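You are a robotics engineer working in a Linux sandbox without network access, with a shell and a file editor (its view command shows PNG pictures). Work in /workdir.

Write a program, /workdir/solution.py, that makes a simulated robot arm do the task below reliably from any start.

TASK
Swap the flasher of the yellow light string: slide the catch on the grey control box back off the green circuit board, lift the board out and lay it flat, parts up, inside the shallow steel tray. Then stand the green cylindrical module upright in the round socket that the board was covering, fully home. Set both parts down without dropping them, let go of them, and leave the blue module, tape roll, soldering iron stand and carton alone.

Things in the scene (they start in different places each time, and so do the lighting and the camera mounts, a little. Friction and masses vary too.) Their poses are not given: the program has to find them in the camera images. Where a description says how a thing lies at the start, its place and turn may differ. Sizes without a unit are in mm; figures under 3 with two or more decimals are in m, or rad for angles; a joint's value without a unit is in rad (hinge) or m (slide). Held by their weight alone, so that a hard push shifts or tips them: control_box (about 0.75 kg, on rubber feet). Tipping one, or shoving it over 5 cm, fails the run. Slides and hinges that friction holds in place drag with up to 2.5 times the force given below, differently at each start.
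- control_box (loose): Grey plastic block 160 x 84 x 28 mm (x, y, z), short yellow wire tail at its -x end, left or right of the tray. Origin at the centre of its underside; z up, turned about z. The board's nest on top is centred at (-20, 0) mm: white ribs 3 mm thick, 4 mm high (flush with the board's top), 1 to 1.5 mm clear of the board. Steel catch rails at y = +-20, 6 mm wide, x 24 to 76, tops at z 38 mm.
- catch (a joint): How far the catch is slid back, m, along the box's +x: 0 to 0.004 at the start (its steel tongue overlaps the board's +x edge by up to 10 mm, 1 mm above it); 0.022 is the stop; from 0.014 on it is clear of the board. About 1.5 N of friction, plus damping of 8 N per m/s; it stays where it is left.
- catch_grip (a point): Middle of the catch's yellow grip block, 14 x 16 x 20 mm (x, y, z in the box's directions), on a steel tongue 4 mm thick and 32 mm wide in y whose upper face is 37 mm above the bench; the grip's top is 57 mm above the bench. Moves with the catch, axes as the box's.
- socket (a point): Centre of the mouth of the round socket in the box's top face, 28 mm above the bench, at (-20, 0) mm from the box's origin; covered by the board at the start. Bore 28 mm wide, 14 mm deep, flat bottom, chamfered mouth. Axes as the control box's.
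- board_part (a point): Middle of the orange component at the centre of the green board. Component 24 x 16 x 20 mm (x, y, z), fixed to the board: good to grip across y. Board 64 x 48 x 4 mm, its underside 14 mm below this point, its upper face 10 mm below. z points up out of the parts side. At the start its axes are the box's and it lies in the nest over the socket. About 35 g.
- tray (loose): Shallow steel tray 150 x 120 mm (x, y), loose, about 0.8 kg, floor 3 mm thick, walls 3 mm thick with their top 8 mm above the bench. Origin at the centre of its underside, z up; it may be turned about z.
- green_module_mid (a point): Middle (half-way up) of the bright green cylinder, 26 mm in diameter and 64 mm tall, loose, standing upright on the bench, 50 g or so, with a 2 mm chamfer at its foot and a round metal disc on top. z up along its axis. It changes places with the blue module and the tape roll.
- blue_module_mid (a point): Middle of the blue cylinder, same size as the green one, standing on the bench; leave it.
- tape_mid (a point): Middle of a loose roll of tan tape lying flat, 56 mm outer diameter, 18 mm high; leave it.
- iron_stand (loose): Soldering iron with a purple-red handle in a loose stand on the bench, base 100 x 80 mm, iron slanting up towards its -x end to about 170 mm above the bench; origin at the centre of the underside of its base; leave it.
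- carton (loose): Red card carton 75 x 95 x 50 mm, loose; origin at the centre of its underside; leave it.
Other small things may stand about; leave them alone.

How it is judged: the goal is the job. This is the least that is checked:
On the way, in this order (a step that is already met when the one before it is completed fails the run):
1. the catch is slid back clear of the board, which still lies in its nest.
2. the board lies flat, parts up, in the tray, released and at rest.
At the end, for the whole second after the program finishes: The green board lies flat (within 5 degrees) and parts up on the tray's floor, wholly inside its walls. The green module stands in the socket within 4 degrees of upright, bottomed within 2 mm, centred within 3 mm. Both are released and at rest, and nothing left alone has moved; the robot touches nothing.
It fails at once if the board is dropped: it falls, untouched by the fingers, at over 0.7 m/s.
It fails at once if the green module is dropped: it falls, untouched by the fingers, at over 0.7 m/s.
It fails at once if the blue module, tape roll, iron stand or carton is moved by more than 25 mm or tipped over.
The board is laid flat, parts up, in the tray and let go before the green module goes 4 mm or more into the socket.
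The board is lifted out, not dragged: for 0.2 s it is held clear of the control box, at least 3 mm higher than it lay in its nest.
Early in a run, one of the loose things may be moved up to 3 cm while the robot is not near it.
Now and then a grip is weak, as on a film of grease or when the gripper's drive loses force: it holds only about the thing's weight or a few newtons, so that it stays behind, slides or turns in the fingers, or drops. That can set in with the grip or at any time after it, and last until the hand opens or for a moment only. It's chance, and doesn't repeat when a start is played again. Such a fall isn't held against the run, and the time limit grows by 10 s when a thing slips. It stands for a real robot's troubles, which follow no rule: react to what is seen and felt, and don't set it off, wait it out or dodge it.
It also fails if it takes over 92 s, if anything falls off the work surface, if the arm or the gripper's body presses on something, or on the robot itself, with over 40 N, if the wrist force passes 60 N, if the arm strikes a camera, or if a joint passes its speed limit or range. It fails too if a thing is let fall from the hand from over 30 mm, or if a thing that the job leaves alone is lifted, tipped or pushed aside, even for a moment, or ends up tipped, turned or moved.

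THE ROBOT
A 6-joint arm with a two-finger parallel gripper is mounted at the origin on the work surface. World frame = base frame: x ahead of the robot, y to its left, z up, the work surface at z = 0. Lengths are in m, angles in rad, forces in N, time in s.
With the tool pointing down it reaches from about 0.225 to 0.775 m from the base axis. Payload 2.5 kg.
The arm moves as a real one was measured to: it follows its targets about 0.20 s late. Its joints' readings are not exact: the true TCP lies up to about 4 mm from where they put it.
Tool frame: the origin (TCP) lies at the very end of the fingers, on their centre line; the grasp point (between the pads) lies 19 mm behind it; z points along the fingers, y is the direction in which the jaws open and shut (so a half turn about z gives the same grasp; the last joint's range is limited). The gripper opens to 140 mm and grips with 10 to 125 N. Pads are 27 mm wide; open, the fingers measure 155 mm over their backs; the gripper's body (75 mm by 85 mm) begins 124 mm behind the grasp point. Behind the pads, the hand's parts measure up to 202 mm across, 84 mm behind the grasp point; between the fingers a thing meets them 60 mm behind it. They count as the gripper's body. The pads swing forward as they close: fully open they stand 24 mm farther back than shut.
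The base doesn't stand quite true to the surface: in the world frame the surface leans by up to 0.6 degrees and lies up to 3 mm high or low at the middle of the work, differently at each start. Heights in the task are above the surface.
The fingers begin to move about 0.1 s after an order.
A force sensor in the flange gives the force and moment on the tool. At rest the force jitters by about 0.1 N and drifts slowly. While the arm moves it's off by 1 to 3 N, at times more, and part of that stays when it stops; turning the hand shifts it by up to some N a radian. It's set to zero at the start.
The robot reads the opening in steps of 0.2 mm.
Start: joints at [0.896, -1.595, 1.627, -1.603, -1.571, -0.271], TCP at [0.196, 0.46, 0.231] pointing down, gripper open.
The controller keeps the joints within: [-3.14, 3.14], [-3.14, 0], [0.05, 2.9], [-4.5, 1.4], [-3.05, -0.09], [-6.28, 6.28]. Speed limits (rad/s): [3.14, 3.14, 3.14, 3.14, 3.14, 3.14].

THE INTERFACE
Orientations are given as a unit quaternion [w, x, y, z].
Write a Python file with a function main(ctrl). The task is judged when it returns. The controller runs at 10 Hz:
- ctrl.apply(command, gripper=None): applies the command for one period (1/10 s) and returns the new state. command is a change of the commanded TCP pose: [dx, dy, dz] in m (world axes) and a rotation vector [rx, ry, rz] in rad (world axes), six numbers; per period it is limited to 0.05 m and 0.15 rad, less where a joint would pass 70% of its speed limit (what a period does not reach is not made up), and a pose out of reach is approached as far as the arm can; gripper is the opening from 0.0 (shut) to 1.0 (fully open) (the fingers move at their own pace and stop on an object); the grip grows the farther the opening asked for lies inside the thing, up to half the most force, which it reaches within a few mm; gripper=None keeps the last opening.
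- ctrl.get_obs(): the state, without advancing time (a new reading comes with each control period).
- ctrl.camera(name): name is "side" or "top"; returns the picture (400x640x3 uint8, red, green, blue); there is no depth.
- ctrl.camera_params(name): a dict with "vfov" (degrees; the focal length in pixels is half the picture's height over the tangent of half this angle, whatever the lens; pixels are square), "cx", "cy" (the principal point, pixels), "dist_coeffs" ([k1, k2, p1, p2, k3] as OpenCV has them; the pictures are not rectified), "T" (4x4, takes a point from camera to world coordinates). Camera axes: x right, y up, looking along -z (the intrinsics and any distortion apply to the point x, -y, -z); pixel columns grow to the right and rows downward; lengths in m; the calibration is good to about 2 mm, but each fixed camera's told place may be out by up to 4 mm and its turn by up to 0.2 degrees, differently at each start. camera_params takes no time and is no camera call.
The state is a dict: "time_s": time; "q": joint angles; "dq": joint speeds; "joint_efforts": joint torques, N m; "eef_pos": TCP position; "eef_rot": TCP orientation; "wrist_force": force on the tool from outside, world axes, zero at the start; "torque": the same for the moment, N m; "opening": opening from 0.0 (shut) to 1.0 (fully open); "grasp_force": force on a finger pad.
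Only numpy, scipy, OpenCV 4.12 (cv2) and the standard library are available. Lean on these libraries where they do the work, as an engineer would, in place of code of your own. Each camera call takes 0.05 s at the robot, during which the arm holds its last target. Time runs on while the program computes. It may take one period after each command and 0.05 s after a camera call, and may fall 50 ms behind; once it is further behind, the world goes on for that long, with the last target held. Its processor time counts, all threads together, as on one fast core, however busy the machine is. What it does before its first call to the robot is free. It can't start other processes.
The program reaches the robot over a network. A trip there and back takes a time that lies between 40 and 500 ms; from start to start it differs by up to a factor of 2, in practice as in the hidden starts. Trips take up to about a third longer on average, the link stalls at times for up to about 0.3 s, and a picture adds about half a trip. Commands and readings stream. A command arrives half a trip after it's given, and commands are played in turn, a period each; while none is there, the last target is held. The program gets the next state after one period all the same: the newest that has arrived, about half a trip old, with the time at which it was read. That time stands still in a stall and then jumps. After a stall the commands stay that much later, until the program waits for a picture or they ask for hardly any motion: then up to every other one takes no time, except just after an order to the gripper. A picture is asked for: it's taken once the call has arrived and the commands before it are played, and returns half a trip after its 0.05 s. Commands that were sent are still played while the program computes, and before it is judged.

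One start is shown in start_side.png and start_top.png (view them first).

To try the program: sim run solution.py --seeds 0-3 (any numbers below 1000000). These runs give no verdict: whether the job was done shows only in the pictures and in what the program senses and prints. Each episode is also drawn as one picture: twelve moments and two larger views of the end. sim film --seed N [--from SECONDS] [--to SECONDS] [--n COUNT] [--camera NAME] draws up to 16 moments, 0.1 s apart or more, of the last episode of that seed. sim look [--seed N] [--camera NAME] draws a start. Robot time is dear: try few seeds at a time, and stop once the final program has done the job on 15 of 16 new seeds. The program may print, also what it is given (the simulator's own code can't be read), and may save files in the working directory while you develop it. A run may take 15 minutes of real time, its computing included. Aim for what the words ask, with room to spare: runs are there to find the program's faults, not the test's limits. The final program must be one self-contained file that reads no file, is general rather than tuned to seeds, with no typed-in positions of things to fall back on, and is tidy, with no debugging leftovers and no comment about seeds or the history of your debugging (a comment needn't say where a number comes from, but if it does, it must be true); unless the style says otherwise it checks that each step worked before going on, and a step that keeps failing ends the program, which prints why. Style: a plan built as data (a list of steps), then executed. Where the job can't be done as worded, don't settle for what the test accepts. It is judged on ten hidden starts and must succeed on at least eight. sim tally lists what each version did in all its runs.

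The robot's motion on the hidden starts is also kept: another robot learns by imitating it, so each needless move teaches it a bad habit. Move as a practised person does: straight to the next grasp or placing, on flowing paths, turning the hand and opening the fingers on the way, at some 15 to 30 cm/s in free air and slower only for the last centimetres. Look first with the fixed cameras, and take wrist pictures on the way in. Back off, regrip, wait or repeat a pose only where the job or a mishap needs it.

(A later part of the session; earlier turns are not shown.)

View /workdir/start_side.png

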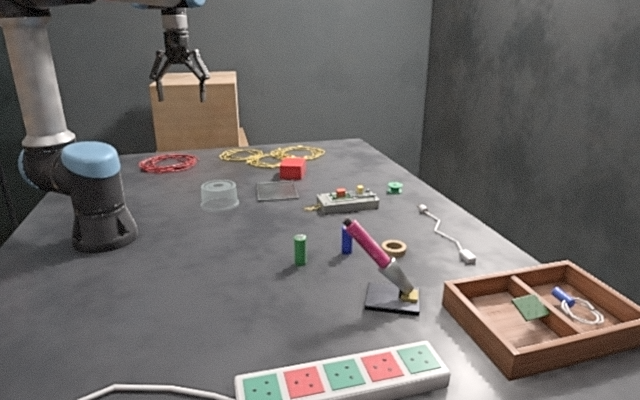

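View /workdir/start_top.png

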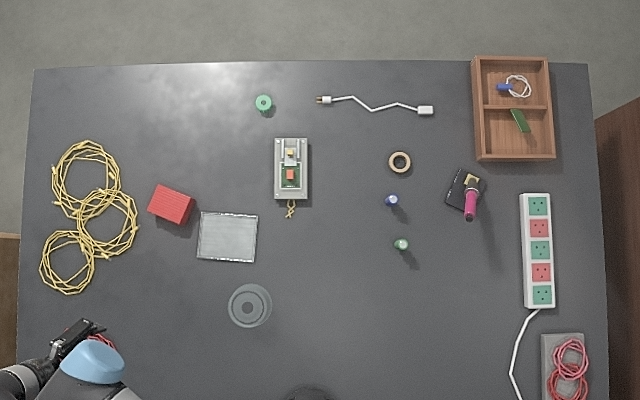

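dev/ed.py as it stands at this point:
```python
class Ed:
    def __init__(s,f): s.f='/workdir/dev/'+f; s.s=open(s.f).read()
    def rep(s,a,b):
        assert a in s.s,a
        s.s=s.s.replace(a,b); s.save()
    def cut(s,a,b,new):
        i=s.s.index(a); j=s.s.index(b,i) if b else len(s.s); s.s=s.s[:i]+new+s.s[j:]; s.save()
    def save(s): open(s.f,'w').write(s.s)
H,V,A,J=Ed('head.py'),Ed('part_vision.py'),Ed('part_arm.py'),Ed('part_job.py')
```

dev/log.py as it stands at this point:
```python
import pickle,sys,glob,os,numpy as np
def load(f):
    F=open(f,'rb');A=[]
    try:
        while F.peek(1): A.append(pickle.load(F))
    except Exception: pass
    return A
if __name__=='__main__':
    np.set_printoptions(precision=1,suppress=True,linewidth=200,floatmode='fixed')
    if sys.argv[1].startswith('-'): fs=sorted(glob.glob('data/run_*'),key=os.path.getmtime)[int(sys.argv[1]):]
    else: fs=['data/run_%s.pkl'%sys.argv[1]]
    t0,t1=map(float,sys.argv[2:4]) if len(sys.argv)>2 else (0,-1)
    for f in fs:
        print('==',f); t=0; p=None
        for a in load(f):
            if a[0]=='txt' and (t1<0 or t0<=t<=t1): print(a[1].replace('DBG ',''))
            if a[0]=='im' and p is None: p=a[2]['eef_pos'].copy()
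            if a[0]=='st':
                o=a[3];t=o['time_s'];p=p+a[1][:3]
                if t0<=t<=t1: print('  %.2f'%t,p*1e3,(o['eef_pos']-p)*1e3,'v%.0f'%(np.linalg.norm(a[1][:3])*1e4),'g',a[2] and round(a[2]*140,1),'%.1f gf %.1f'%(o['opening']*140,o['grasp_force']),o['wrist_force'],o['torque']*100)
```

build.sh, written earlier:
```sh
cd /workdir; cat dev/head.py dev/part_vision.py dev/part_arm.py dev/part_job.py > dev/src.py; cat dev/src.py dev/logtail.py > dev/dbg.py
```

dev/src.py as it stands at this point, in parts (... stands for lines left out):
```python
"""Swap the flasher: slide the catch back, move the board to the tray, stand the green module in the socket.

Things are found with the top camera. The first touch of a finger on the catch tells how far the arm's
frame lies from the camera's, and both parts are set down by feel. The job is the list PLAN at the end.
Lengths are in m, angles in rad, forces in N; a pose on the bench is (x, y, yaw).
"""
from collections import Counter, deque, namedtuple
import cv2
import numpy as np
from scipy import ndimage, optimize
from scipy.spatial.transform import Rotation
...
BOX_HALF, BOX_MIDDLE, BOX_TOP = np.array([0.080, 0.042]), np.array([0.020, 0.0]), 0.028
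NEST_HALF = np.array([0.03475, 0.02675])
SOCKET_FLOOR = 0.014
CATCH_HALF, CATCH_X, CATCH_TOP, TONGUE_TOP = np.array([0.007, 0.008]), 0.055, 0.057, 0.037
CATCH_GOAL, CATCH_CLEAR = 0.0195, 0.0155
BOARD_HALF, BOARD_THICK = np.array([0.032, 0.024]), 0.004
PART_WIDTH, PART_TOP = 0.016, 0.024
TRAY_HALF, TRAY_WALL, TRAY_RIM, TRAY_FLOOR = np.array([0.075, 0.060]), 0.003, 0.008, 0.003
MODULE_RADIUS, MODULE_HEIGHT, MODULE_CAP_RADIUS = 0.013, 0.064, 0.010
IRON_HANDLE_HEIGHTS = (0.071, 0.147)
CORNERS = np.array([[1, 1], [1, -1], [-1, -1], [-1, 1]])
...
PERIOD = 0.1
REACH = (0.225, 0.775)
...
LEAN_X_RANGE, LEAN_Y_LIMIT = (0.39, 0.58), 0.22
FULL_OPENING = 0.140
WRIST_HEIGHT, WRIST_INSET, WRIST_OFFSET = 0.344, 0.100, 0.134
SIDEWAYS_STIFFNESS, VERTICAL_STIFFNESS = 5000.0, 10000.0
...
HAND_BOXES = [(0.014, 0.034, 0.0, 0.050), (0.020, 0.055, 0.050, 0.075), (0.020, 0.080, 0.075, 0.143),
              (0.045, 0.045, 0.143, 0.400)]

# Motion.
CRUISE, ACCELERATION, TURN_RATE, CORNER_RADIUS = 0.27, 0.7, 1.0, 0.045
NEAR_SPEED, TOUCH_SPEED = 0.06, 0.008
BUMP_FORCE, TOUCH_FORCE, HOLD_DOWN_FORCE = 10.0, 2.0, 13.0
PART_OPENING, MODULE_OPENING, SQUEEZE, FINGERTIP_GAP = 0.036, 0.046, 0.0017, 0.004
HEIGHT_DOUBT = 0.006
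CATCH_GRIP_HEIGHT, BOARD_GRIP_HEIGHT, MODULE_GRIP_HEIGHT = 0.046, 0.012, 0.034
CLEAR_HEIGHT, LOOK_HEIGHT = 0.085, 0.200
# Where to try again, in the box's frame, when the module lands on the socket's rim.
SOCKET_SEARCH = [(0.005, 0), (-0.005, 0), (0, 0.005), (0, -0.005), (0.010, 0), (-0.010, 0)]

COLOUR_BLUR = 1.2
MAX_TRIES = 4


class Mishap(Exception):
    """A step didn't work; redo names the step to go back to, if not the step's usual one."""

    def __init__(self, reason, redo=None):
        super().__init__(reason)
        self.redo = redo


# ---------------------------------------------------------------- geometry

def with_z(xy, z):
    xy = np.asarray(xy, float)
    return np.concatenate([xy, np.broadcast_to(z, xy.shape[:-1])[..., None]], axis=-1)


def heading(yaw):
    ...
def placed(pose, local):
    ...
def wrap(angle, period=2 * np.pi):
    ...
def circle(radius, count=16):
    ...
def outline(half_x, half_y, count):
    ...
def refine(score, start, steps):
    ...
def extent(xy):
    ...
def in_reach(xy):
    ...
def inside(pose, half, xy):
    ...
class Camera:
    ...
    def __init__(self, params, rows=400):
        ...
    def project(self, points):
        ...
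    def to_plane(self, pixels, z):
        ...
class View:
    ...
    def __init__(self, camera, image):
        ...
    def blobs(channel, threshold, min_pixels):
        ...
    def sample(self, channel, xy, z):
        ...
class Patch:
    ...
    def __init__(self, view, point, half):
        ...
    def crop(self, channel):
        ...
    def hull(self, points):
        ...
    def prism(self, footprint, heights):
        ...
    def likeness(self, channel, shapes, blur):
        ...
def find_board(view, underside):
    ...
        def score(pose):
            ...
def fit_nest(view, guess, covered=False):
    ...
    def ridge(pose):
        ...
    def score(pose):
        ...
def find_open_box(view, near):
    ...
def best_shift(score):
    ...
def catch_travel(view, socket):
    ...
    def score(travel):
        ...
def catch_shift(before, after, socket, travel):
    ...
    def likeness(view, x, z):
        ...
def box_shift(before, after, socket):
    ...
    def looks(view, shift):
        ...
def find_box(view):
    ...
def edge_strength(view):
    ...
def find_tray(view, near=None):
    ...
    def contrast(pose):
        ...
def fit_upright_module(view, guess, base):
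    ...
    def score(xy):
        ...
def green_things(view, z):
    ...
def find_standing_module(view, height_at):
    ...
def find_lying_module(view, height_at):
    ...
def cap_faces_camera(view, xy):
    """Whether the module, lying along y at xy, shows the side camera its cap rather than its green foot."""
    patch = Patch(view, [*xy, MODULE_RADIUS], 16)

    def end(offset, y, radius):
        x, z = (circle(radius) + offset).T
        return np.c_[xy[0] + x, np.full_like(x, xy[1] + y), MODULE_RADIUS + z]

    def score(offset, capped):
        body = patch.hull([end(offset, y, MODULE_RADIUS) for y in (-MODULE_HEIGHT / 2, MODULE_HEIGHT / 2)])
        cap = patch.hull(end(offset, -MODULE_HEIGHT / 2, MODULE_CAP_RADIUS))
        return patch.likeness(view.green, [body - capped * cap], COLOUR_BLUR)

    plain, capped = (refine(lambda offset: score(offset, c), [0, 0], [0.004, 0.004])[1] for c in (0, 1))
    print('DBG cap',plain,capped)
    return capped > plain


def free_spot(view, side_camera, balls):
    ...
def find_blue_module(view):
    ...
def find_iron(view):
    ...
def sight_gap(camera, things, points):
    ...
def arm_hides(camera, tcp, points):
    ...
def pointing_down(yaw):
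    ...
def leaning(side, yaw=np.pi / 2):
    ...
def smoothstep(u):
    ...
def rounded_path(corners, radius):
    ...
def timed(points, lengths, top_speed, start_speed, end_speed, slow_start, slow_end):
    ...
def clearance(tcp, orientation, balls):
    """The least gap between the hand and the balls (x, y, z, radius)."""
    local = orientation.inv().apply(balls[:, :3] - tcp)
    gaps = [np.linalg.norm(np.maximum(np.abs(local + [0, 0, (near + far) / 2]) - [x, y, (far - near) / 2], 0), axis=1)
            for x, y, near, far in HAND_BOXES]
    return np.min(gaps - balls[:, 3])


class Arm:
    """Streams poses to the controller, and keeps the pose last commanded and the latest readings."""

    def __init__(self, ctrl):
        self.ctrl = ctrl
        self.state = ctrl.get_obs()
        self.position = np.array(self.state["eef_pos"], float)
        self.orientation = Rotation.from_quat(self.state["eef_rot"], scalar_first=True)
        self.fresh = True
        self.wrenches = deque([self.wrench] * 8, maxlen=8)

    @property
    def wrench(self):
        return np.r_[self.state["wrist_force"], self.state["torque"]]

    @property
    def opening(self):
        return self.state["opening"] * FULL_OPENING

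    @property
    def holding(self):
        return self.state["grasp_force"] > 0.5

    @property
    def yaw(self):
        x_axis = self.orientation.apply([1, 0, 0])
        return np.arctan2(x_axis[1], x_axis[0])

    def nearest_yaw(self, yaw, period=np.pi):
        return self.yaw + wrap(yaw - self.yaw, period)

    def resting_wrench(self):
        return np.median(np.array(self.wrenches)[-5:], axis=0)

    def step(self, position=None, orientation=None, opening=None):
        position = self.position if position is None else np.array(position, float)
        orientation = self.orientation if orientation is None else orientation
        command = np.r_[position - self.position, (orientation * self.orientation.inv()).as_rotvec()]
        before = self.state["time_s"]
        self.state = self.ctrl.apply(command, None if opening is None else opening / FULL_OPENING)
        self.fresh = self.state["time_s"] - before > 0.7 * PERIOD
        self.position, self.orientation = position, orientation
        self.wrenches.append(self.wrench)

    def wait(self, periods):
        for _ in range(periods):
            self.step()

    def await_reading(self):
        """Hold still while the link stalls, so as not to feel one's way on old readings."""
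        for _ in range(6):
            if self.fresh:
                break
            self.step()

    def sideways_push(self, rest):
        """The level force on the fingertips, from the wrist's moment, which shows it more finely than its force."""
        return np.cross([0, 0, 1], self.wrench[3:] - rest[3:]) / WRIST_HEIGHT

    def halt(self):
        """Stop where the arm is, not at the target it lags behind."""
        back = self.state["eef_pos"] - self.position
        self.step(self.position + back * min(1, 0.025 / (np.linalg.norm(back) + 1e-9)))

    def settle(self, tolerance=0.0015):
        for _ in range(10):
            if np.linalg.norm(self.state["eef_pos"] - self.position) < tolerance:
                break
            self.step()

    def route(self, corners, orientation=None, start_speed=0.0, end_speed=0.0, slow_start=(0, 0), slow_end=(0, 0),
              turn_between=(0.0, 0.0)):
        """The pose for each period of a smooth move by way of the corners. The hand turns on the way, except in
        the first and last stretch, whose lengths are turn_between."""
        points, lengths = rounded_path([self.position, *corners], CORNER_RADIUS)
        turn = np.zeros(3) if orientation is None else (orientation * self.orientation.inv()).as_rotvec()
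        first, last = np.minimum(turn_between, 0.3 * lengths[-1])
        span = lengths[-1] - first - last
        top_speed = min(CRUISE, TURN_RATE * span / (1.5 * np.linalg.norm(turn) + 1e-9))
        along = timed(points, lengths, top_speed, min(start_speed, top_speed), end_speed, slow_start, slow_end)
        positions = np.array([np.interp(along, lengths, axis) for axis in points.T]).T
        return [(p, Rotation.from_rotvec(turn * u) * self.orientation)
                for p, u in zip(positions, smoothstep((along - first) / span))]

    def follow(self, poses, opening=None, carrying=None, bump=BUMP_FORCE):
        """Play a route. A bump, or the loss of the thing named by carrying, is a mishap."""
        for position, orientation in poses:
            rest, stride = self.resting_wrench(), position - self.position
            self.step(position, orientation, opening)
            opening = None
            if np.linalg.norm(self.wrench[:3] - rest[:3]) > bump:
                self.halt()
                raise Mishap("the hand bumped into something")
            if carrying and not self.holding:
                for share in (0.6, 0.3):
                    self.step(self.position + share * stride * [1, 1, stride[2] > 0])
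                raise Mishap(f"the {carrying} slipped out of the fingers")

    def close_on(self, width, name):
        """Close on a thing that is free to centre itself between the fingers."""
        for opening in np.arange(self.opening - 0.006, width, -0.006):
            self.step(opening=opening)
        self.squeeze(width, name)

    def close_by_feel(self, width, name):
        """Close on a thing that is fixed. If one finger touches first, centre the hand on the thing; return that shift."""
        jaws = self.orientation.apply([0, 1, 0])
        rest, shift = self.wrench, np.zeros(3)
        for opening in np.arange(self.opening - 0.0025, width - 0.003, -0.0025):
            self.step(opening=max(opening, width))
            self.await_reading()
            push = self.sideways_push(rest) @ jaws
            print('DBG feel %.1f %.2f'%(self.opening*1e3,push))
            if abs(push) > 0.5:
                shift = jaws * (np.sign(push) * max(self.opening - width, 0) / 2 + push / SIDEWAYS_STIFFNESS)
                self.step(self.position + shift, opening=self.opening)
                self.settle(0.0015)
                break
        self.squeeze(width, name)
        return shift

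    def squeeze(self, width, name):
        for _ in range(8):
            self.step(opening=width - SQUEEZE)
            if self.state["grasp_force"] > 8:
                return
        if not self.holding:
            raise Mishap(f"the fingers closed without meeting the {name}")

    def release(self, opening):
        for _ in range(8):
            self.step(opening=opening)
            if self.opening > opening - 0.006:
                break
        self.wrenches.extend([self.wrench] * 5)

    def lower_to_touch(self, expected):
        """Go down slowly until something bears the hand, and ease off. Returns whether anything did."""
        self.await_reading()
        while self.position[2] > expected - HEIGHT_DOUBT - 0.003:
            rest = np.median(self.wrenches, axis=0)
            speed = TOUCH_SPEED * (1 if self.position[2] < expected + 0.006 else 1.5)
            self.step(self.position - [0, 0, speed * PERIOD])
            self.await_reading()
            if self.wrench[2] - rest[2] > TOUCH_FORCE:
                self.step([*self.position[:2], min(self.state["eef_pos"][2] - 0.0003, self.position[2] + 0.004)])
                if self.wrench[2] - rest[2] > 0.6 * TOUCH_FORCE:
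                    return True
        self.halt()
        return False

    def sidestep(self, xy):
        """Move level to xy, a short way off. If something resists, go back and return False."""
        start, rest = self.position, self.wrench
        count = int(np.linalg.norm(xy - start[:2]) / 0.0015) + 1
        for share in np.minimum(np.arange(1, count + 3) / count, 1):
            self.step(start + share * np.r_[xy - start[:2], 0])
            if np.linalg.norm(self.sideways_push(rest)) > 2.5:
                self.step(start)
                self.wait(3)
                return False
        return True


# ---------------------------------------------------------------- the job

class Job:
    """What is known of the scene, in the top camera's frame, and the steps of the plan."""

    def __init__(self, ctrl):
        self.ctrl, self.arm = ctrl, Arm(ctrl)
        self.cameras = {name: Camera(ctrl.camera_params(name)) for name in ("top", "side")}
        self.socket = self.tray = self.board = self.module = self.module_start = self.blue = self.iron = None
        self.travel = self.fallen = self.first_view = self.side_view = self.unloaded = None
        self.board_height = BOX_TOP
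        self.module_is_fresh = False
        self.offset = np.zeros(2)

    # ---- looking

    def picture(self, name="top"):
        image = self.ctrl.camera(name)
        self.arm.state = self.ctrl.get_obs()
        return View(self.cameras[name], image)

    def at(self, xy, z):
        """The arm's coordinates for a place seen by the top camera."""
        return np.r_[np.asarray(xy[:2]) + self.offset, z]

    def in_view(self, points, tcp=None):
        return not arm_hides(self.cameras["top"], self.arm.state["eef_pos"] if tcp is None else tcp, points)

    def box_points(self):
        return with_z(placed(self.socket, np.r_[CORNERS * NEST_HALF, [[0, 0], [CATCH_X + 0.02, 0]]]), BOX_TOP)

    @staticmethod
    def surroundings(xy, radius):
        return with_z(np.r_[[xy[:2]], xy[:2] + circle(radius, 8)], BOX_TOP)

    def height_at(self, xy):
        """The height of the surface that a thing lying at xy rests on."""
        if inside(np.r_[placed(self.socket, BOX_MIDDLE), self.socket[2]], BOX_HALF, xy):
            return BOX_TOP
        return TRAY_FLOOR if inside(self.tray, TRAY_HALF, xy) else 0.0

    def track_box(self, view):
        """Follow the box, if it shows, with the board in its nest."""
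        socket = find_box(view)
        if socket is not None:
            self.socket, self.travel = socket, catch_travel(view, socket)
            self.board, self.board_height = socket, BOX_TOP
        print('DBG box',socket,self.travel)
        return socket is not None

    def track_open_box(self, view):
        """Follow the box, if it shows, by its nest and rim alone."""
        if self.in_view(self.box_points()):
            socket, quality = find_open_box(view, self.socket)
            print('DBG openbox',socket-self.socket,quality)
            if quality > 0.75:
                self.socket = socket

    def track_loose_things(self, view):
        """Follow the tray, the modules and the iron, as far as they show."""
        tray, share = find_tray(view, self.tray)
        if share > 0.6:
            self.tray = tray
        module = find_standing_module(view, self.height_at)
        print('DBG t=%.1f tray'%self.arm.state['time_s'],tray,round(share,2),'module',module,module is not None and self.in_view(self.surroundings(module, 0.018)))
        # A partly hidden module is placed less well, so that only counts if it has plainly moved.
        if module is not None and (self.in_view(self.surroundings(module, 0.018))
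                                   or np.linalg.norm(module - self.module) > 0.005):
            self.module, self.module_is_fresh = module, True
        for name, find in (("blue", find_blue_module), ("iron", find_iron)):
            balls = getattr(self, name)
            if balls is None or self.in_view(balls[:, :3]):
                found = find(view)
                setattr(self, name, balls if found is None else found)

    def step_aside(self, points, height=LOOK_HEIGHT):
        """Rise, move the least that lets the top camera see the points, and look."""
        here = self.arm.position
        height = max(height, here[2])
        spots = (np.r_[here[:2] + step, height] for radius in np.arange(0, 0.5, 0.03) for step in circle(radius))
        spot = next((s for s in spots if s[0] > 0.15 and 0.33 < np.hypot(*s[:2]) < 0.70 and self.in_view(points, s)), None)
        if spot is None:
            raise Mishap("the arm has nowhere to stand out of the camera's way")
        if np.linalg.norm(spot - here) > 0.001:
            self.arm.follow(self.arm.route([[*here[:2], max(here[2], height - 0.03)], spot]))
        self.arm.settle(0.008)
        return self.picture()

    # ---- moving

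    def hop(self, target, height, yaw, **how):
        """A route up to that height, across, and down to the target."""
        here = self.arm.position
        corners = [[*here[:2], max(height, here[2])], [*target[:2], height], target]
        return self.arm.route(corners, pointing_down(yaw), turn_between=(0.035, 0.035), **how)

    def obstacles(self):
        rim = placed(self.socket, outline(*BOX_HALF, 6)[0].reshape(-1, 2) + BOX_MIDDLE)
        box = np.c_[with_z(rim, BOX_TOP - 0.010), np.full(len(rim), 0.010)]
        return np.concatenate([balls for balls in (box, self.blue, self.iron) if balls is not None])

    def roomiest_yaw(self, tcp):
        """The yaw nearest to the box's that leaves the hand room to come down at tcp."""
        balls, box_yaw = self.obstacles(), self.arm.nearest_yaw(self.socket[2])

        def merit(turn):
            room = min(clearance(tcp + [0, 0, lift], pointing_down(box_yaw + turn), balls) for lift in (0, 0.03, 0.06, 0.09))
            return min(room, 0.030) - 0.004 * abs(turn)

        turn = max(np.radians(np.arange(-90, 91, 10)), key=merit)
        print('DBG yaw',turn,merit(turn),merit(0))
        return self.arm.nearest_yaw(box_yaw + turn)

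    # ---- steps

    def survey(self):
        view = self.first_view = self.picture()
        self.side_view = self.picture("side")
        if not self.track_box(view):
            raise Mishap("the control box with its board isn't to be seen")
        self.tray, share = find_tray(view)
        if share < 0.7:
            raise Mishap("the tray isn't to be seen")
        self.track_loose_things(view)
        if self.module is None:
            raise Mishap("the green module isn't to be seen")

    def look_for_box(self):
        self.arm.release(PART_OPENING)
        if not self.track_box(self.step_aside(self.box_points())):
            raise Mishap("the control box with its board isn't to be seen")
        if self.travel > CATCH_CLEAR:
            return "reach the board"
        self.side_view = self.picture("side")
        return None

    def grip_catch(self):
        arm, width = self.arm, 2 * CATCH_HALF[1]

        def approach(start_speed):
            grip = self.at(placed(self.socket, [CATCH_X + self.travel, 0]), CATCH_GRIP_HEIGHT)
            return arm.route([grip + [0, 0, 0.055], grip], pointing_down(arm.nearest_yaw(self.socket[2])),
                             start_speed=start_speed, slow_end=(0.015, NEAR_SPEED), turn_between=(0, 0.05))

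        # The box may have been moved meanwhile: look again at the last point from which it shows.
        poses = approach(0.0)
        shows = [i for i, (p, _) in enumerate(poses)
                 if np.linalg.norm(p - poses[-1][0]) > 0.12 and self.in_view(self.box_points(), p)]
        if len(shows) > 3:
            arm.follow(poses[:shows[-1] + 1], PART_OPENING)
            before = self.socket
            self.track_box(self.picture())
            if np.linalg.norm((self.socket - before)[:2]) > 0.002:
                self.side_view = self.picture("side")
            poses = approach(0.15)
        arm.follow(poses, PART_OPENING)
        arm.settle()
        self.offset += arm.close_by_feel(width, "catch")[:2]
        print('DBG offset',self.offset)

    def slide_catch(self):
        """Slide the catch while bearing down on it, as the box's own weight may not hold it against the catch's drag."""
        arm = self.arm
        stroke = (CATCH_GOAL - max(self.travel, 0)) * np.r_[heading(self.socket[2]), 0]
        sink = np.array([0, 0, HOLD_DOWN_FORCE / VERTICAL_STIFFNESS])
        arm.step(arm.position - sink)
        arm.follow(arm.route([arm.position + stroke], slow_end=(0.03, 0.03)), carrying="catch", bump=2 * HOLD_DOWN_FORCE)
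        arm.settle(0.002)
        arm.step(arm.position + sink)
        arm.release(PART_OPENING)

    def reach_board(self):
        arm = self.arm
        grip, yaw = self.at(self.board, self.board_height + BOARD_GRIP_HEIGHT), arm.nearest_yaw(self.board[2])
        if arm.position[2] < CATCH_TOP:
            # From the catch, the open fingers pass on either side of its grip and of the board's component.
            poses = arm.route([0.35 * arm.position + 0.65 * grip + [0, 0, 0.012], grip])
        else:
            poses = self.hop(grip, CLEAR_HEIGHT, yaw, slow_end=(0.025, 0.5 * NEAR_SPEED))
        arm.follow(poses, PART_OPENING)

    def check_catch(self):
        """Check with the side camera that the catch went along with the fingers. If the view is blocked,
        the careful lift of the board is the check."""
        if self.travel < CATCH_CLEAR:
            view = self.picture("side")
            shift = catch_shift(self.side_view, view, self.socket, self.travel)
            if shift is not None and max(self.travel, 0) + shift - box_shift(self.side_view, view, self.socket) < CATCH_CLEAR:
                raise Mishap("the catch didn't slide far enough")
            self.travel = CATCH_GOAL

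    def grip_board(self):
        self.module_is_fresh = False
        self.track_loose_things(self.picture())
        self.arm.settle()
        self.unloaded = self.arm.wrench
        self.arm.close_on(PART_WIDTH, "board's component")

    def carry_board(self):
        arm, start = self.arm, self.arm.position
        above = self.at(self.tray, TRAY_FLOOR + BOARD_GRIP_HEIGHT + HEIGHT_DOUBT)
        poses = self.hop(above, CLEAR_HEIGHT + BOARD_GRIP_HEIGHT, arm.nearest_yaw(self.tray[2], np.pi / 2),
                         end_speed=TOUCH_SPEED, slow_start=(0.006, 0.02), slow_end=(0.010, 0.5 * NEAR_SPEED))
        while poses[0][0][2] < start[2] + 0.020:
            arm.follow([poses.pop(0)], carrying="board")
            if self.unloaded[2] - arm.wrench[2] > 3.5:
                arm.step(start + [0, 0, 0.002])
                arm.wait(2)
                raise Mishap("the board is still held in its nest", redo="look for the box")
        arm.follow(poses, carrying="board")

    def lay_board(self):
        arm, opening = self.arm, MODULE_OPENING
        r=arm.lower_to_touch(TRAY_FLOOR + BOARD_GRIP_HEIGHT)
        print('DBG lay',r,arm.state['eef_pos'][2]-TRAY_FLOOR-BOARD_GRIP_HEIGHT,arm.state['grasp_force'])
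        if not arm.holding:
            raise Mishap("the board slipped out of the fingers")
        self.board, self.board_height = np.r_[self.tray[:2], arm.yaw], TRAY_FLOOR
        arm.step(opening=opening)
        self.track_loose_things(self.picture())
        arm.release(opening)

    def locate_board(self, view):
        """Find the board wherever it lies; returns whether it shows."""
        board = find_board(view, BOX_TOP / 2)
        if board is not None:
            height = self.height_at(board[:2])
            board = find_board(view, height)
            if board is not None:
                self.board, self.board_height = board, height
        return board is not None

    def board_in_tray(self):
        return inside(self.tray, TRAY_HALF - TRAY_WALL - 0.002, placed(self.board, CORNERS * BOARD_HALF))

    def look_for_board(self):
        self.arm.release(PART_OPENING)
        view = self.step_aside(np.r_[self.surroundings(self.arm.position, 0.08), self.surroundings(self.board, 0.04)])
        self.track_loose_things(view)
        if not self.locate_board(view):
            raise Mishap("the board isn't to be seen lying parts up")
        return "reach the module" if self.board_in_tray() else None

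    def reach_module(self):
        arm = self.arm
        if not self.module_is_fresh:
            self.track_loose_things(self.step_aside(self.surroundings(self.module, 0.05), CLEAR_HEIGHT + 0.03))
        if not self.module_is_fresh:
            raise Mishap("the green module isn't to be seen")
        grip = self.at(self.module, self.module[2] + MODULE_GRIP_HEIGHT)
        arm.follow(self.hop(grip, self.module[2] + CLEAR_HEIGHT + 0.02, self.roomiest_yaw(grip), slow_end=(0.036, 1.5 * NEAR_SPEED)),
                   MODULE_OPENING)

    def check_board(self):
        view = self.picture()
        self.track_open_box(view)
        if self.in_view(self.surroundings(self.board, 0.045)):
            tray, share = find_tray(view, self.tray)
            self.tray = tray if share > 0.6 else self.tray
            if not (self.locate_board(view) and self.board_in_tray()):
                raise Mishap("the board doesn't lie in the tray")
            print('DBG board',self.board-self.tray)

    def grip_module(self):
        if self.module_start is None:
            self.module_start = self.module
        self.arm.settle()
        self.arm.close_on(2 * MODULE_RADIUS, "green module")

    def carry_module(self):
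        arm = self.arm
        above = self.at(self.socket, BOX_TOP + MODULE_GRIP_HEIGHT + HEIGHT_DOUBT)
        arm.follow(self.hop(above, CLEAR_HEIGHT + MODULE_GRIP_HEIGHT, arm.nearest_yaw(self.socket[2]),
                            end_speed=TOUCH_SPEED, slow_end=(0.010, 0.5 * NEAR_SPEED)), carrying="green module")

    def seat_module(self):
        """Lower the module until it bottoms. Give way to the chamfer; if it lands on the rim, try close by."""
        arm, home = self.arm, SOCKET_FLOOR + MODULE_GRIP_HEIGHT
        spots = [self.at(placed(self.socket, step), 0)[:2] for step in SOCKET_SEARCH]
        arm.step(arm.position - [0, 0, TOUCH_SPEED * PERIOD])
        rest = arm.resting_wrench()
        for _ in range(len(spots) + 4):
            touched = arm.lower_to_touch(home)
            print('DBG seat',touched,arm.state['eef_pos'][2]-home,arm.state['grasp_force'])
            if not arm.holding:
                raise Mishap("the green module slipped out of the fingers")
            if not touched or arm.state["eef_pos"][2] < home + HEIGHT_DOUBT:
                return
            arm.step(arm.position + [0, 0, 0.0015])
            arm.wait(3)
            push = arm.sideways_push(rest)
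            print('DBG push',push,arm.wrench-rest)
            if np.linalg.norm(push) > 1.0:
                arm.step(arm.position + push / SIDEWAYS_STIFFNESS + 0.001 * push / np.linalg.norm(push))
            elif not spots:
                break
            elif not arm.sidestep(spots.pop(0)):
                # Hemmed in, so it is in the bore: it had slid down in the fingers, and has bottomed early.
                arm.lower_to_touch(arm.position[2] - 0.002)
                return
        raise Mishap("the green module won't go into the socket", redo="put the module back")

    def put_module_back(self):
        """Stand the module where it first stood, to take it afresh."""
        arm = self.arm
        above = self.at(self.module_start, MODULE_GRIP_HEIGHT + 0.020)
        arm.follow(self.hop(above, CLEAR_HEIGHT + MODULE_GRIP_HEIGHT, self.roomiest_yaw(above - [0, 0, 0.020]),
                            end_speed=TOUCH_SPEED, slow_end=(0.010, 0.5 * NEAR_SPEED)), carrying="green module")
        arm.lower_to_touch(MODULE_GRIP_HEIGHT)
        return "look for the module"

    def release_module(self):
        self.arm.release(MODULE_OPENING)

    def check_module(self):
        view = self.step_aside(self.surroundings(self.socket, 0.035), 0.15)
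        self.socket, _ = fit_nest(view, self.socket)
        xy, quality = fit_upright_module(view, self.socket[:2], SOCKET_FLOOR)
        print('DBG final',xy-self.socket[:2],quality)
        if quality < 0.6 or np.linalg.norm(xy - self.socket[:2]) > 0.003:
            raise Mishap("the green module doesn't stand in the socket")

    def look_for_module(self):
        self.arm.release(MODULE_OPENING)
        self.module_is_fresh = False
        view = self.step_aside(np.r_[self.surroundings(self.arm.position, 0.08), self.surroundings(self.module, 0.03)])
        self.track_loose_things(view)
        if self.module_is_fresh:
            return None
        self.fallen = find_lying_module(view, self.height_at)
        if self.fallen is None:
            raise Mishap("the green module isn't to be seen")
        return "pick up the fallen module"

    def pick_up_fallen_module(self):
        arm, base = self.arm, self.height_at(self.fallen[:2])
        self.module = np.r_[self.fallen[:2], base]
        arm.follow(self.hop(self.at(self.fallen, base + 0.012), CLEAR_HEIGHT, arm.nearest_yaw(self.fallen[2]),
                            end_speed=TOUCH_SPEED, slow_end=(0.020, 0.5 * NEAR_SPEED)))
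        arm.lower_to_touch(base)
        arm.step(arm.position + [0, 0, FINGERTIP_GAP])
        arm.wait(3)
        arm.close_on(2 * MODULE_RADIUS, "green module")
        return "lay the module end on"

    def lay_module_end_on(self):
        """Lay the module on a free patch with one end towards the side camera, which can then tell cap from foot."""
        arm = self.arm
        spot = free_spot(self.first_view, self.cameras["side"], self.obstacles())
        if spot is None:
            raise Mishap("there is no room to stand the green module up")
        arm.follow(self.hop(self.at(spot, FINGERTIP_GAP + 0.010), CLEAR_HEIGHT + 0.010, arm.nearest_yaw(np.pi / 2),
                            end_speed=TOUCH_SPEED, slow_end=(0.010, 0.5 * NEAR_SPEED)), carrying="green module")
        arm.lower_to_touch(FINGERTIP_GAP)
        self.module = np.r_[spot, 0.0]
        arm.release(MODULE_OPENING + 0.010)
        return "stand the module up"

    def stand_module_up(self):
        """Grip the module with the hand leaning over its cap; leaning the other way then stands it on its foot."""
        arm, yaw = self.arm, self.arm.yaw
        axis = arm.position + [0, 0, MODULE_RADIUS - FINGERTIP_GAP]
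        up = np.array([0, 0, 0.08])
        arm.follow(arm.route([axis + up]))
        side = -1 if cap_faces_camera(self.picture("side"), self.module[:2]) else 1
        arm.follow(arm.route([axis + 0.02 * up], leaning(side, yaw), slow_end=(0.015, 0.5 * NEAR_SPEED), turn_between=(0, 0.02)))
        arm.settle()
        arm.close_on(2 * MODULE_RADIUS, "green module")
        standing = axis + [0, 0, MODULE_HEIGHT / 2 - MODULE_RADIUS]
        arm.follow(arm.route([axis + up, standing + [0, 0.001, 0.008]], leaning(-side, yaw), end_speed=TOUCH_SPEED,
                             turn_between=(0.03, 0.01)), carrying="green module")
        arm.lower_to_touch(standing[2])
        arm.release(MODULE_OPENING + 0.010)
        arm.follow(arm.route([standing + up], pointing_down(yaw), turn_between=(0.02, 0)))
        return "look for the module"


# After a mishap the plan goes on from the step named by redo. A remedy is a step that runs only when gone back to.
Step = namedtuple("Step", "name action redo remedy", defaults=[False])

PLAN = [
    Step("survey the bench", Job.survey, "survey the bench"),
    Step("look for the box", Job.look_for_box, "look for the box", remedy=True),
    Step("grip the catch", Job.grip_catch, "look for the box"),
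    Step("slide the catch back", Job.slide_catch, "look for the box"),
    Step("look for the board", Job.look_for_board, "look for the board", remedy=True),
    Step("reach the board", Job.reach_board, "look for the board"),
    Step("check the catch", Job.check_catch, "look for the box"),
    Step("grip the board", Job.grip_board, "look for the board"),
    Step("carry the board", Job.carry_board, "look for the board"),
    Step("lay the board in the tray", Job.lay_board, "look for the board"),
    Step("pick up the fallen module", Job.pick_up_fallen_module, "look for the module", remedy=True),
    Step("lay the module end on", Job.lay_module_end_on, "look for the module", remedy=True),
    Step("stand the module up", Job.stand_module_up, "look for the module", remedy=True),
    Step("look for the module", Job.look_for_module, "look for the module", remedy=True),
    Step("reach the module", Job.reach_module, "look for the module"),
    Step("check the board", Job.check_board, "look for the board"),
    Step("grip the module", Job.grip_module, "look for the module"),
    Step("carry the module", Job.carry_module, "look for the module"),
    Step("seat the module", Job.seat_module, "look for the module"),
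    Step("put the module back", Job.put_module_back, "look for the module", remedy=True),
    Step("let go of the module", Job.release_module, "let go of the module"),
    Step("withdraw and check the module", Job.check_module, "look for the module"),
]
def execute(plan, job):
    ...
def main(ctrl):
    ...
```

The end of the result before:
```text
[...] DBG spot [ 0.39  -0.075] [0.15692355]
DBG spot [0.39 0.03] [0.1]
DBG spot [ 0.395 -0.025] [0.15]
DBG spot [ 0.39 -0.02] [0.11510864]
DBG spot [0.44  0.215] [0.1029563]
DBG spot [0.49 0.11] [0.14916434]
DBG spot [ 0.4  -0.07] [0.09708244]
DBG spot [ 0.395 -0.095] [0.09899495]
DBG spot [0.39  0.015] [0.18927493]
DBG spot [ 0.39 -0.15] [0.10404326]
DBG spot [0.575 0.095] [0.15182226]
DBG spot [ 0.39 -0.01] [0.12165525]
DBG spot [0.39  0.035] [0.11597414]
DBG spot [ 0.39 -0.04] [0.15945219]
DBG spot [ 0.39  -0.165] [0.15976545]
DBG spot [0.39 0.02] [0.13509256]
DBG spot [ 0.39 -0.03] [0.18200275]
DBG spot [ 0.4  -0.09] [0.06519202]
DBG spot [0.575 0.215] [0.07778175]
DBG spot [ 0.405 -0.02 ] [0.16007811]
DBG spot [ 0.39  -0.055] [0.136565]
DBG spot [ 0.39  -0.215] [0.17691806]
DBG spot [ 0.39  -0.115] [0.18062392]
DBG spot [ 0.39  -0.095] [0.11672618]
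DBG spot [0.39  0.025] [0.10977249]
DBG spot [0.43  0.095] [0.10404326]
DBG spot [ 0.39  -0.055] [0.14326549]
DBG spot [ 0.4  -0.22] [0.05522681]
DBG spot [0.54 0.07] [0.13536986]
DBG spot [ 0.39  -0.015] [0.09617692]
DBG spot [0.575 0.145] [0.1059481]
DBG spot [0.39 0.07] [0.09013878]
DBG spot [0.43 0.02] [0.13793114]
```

```bash
cd /workdir/dev; python3 - <<'E'
from ed import *
V.rep("    return capped > plain","    # A drawing with a cap also fits a foot nearly as well, so the cap has to win clearly.\n    return capped > plain + 0.04")
J.rep('        return "lay the module end on"\n',''); J.rep('        return "stand the module up"\n',''); J.rep('        return "look for the module"\n','')
J.rep('        return "pick up the fallen module"\n','        raise Mishap("the green module has fallen over", remedy="pick up the fallen module")\n')
J.rep('''        if self.module_is_fresh:
            return None
''','''        if self.module_is_fresh:
            return
''')
J.s=J.s.replace(', redo="',', remedy="')
H.cut("class Mishap",None,'''class Mishap(Exception):
    """A step didn't work; remedy names the step to go on with, if not the step's usual one."""

    def __init__(self, reason, remedy=None):
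        super().__init__(reason)
        self.remedy = remedy


''')
J.cut("# After a mishap",None,'''# After a mishap in a step, the step named as its remedy comes next. Remedies lead back into the plan.
Step = namedtuple("Step", "name action remedy then", defaults=[None])

PLAN = [
    Step("survey the bench", Job.survey, "survey the bench"),
    Step("grip the catch", Job.grip_catch, "look for the box"),
    Step("slide the catch back", Job.slide_catch, "look for the box"),
    Step("reach the board", Job.reach_board, "look for the board"),
    Step("check the catch", Job.check_catch, "look for the box"),
    Step("grip the board", Job.grip_board, "look for the board"),
    Step("carry the board", Job.carry_board, "look for the board"),
    Step("lay the board in the tray", Job.lay_board, "look for the board"),
    Step("reach the module", Job.reach_module, "look for the module"),
    Step("check the board", Job.check_board, "look for the board"),
    Step("grip the module", Job.grip_module, "look for the module"),
    Step("carry the module", Job.carry_module, "look for the module"),
    Step("seat the module", Job.seat_module, "look for the module"),
    Step("let go and check the module", Job.leave_module, "look for the module"),
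]

REMEDIES = [
    Step("look for the box", Job.look_for_box, "look for the box", then="grip the catch"),
    Step("look for the board", Job.look_for_board, "look for the board", then="reach the board"),
    Step("look for the module", Job.look_for_module, "look for the module", then="reach the module"),
    Step("put the module back", Job.put_module_back, "look for the module", then="look for the module"),
    Step("pick up the fallen module", Job.pick_up_fallen_module, "look for the module", then="lay the module end on"),
    Step("lay the module end on", Job.lay_module_end_on, "look for the module", then="stand the module up"),
    Step("stand the module up", Job.stand_module_up, "look for the module", then="look for the module"),
]


def execute(plan, remedies, job):
    """Run the plan. An action that finds later steps already done returns the name of the step to go on with."""
    steps = {step.name: step for step in plan + remedies}
    successor = {step.name: following.name for step, following in zip(plan, plan[1:])}
    failures, name = Counter(), plan[0].name
    while name:
        step = steps[name]
        try:
            print('DBG %.1f'%job.arm.state['time_s'],step.name)
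            name = step.action(job) or step.then or successor.get(name)
        except Mishap as mishap:
            failures[name] += 1
            print(f"Step '{name}' failed: {mishap}.")
            if failures[name] == MAX_TRIES:
                print(f"Giving up after {MAX_TRIES} tries.")
                return
            name = mishap.remedy or step.remedy
    print("Done: the board lies in the tray and the green module stands in the socket.")


def main(ctrl):
    execute(PLAN, REMEDIES, Job(ctrl))
''')
J.cut("    def release_module","        view = self.step_aside(self.surroundings(self.socket",'''    def leave_module(self):
        self.arm.release(MODULE_OPENING)
''')
J.rep('''        if quality < 0.6 or np.linalg.norm(xy - self.socket[:2]) > 0.003:''','''        if quality < 0.55 or np.linalg.norm(xy - self.socket[:2]) > 0.003:''')
# set-down helper
J.rep('''    def obstacles(self):''','''    def set_down_route(self, target, grip_height, yaw, **how):
        """A hop for a held thing that ends at feeling speed above the target, by as much as the bench's lean may take."""
        doubt = 0.003 + BENCH_LEAN * np.linalg.norm((target - self.arm.position)[:2])
        return self.hop(target + [0, 0, doubt], CLEAR_HEIGHT + grip_height, yaw,
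                        end_speed=TOUCH_SPEED, slow_end=(0.010, 0.5 * NEAR_SPEED), **how)

    def obstacles(self):''')
J.cut("        above = self.at(self.tray","        while poses[0]",'''        poses = self.set_down_route(self.at(self.tray, TRAY_FLOOR + BOARD_GRIP_HEIGHT), BOARD_GRIP_HEIGHT,
                                    arm.nearest_yaw(self.tray[2], np.pi / 2), slow_start=(0.006, 0.02))
''')
J.cut("    def carry_module","    def seat_module",'''    def carry_module(self):
        mouth, yaw = self.at(self.socket, BOX_TOP + MODULE_GRIP_HEIGHT), self.arm.nearest_yaw(self.socket[2])
        self.arm.follow(self.set_down_route(mouth, MODULE_GRIP_HEIGHT, yaw), carrying="green module")

''')
J.cut("        arm = self.arm\n        above = self.at(self.module_start","    def leave_module",'''        spot = self.at(self.module_start, MODULE_GRIP_HEIGHT)
        self.arm.follow(self.set_down_route(spot, MODULE_GRIP_HEIGHT, self.roomiest_yaw(spot)), carrying="green module")
        self.arm.lower_to_touch(MODULE_GRIP_HEIGHT)
        self.module = self.module_start

''')
J.cut("        arm.follow(self.hop(self.at(spot, FINGERTIP_GAP","        arm.lower_to_touch(FINGERTIP_GAP)",'''        poses = self.set_down_route(self.at(spot, FINGERTIP_GAP + 0.005), FINGERTIP_GAP, arm.nearest_yaw(np.pi / 2))
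        arm.follow(poses, carrying="green module")
''')
J.rep("< home + HEIGHT_DOUBT","< home + (BOX_TOP - SOCKET_FLOOR) / 2")
A.rep("expected - HEIGHT_DOUBT - 0.003","expected - 0.012")
H.rep("HEIGHT_DOUBT = 0.006\n","")
H.rep("CORNERS =","BENCH_LEAN = 0.0105\nCORNERS =")
E
cd ..; sh dev/build.sh
cat > dev/inj.py <<'E'

def _once(cls,name,fn,skip=0):
    for L in (PLAN,REMEDIES):
        for i,s in enumerate(L):
            if s.name==name:
                def act(job,orig=s.action,n=[0]):
                    n[0]+=1
                    return fn(job,orig) if n[0]==skip+1 else orig(job)
                L[i]=s._replace(action=act)
def loose(job,orig,when,width,fake=False):
    arm=job.arm; st=arm.step; p0=arm.position.copy(); done=[]
    def step(position=None,orientation=None,opening=None):
        if not done and when(arm.position-p0): opening=width; done.append(1)
        st(position,orientation,opening)
        if fake: arm.state['grasp_force']=17
    arm.step=step
    try: return orig(job)
    finally: del arm.step
def shifted(d):
    def f(job,orig):
        job.socket=np.r_[placed(job.socket,d),job.socket[2]]; return orig(job)
    return f
def topple(direction):
    def f(job,orig):
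        arm=job.arm; R=Rotation.from_rotvec(.5*np.cross([0,0,1],arm.orientation.apply([direction,0,0])))
        p=arm.position; arm.follow(arm.route([p+[0,0,.05],p+[0,.001,.004]],R*arm.orientation)); arm.settle(); arm.release(.06); arm.wait(6)
        arm.follow(arm.route([p+[0,0,.08]],R.inv()*arm.orientation,turn_between=(.03,0)))
        raise Mishap('INJECTED topple')
    return f
E
(cat dev/src.py dev/inj.py; cat <<'E'
_once(Job,'slide the catch back',lambda j,o:loose(j,o,lambda d:np.hypot(*d[:2])>.008,.019,True))
_once(Job,'carry the board',lambda j,o:loose(j,o,lambda d:d[2]>.003,.020))
_once(Job,'carry the module',lambda j,o:loose(j,o,lambda d:True,.030))
_once(Job,'carry the module',shifted([.007,0]),skip=1)
E
cat dev/logtail.py) > dev/inj1.py
(cat dev/src.py dev/inj.py; echo "_once(Job,'carry the module',topple(1))"; cat dev/logtail.py) > dev/inj2.py
sim run dev/inj1.py --seeds 10-10; sim run dev/inj2.py --seeds 7-7; python3 dev/log.py -2 | grep -v ^feel
```

```text
seed 10: ran (53.03 s, 0.62 s of it while the program computed)
  peaks (forces smoothed over 0.04 s; joint_speed as a share of its limit): {'wrist_N': 24.91, 'joint_speed': 0.37}
  printed:
    /workdir/data/run_4457182.pkl
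    Step 'check the catch' failed: the catch didn't slide far enough.
    Step 'carry the board' failed: the board slipped out of the fingers.
    Step 'carry the module' failed: the green module slipped out of the fingers.
    Step 'let go and check the module' failed: the green module doesn't stand in the socket.
    Step 'look for the module' failed: the green module isn't to be seen.
    Step 'look for the module' failed: the green module isn't to be seen.
    Step 'look for the module' failed: the green module isn't to be seen.
    Step 'look for the module' failed: the green module isn't to be seen.
    Giving up after 4 tries.
seed 10 drawn, picture: /workdir/pics/film_20_10.png
1 run
seed 7: ran (36.45 s, 0.08 s of it while the program computed)
  peaks (forces smoothed over 0.04 s; joint_speed as a share of its limit): {'wrist_N': 16.73, 'joint_speed': 0.37}
  printed:
    /workdir/data/run_3934438.pkl
    Step 'carry the board' failed: the board slipped out of the fingers.
    Step 'carry the module' failed: INJECTED topple.
    Done: the board lies in the tray and the green module stands in the socket.
seed 7 drawn, picture: /workdir/pics/film_21_7.png
1 run
== data/run_4457182.pkl
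0.0 survey the bench
box [ 0.6439 -0.0622  5.9652] 0.0022500000000000003
t=0.2 tray [0.5316 0.2397 0.9877] 1.0 module [ 0.6259 -0.2206  0.    ] True
0.2 grip the catch
box [ 0.6438 -0.0621  5.9649] 0.002375
offset [0. 0.]
6.2 slide the catch back
8.0 reach the board
8.7 check the catch
catch_shift -0.0022 0.0066 0.97 0.0081 0.97
box_shift 0.0002 0.6
Step 'check the catch' failed: the catch didn't slide far enough.
9.1 look for the box
box [ 0.6436 -0.0629  5.9614] 0.010375
11.0 grip the catch
offset [0.0005 0.0014]
14.4 slide the catch back
15.6 reach the board
16.3 check the catch
catch_shift -0.0024 0.0074 0.97 0.009 0.94
box_shift 0.0 0.87
16.5 grip the board
t=16.6 tray [0.5321 0.2395 0.9887] 1.0 module [ 0.6122 -0.2105  0.    ] False
17.2 carry the board
Step 'carry the board' failed: the board slipped out of the fingers.
17.9 look for the board
t=19.9 tray [0.532  0.2395 0.9884] 1.0 module None False
19.9 reach the board
21.9 check the catch
21.9 grip the board
t=22.1 tray [0.5321 0.2395 0.9904] 1.0 module [ 0.6121 -0.2105  0.    ] False
22.7 carry the board
25.5 lay the board in the tray
lay True -0.003061278052662021 11.973016164265573
t=27.5 tray [0.5338 0.2366 1.0437] 0.5 module [ 0.6122 -0.2106  0.    ] True
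27.7 reach the module
yaw 0.5235987755982988 0.017052106470880284 0.011985449916112986
30.8 check the board
bore [0. 0.]
openbox [-0.0003 -0.0003 -0.0088] 0.9321718
board [0.0067 0.0093 1.5562]
31.1 grip the module
31.7 carry the module
Step 'carry the module' failed: the green module slipped out of the fingers.
32.1 look for the module
t=34.1 tray [0.5321 0.2394 0.9881] 1.0 module [ 0.6117 -0.209   0.    ] True
34.1 reach the module
yaw 0.5235987755982988 0.01693469084719086 0.010938637985895082
35.6 check the board
bore [0. 0.]
openbox [0. 0. 0.] 0.9342933
board [0.0065 0.0093 1.5542]
35.7 grip the module
36.4 carry the module
38.3 seat the module
seat True 0.014282705594757902 18.671990549191833
push [-0.0131 -0.0358  0.    ] [-0.1792  0.086   0.1685 -0.0123  0.0045 -0.0101]
seat True 0.014331794045014293 18.56445693410933
push [ 0.0113 -0.0378  0.    ] [-0.1698  0.2431  0.0198 -0.013  -0.0039 -0.0087]
seat True 0.0004961955178081345 18.399593699723482
44.1 let go and check the module
final [-0.0097  0.0035] 0.6921693994975987
Step 'let go and check the module' failed: the green module doesn't stand in the socket.
46.0 look for the module
t=47.5 tray [0.5363 0.2361 0.9828] 0.44 module None False
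Step 'look for the module' failed: the green module isn't to be seen.
47.5 look for the module
t=48.9 tray [0.532  0.2395 0.9871] 1.0 module None False
Step 'look for the module' failed: the green module isn't to be seen.
48.9 look for the module
t=50.1 tray [0.5317 0.2397 0.9912] 1.0 module None False
Step 'look for the module' failed: the green module isn't to be seen.
50.1 look for the module
t=51.6 tray [0.5316 0.2396 0.9885] 1.0 module None False
Step 'look for the module' failed: the green module isn't to be seen.
Giving up after 4 tries.
== data/run_3934438.pkl
0.0 survey the bench
box [0.4262 0.269  6.0383] 0.0008125000000000001
t=0.2 tray [0.6217 0.0783 2.8098] 1.0 module [ 0.5149 -0.1482  0.    ] True
0.2 grip the catch
box [0.4262 0.269  6.0369] 0.0008125000000000001
offset [0.0007 0.0028]
4.9 slide the catch back
6.3 reach the board
7.0 check the catch
catch_shift -0.0041 0.01 0.84 0.02 0.87
box_shift 0.0 0.81
7.2 grip the board
t=7.3 tray [0.622  0.0783 2.8077] 1.0 module [ 0.5377 -0.1402  0.    ] True
7.9 carry the board
Step 'carry the board' failed: the board slipped out of the fingers.
8.9 look for the board
t=10.8 tray [0.6217 0.0783 2.8093] 1.0 module [ 0.5377 -0.1402  0.    ] True
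10.8 reach the board
12.7 check the catch
12.7 grip the board
t=13.0 tray [0.6218 0.0783 2.809 ] 1.0 module [ 0.5376 -0.1402  0.    ] True
13.6 carry the board
16.2 lay the board in the tray
lay True -0.001370383136728378 19.55625683069229
t=17.7 tray [0.6222 0.0737 2.8003] 0.41 module [ 0.5376 -0.1403  0.    ] False
17.8 reach the module
yaw 0.0 0.03 0.03
20.0 check the board
bore [0. 0.]
openbox [-0.0001 -0.      0.0012] 0.9691879
board [-0.0001  0.0006 -0.0186]
20.1 grip the module
20.9 carry the module
Step 'carry the module' failed: INJECTED topple.
24.4 look for the module
t=26.3 tray [0.6217 0.0782 2.8092] 1.0 module [ 0.5379 -0.1387  0.    ] True
26.3 reach the module
yaw 0.0 0.03 0.03
27.8 check the board
bore [0. 0.]
openbox [0. 0. 0.] 0.96789104
board [-0.0001  0.0006 -0.0198]
28.0 grip the module
28.6 carry the module
31.5 seat the module
seat True 0.0027662576862276245 17.922158874571323
33.5 let go and check the module
final [ 0.0003 -0.0007] 0.7650380155339876
Done: the board lies in the tray and the green module stands in the socket.
```

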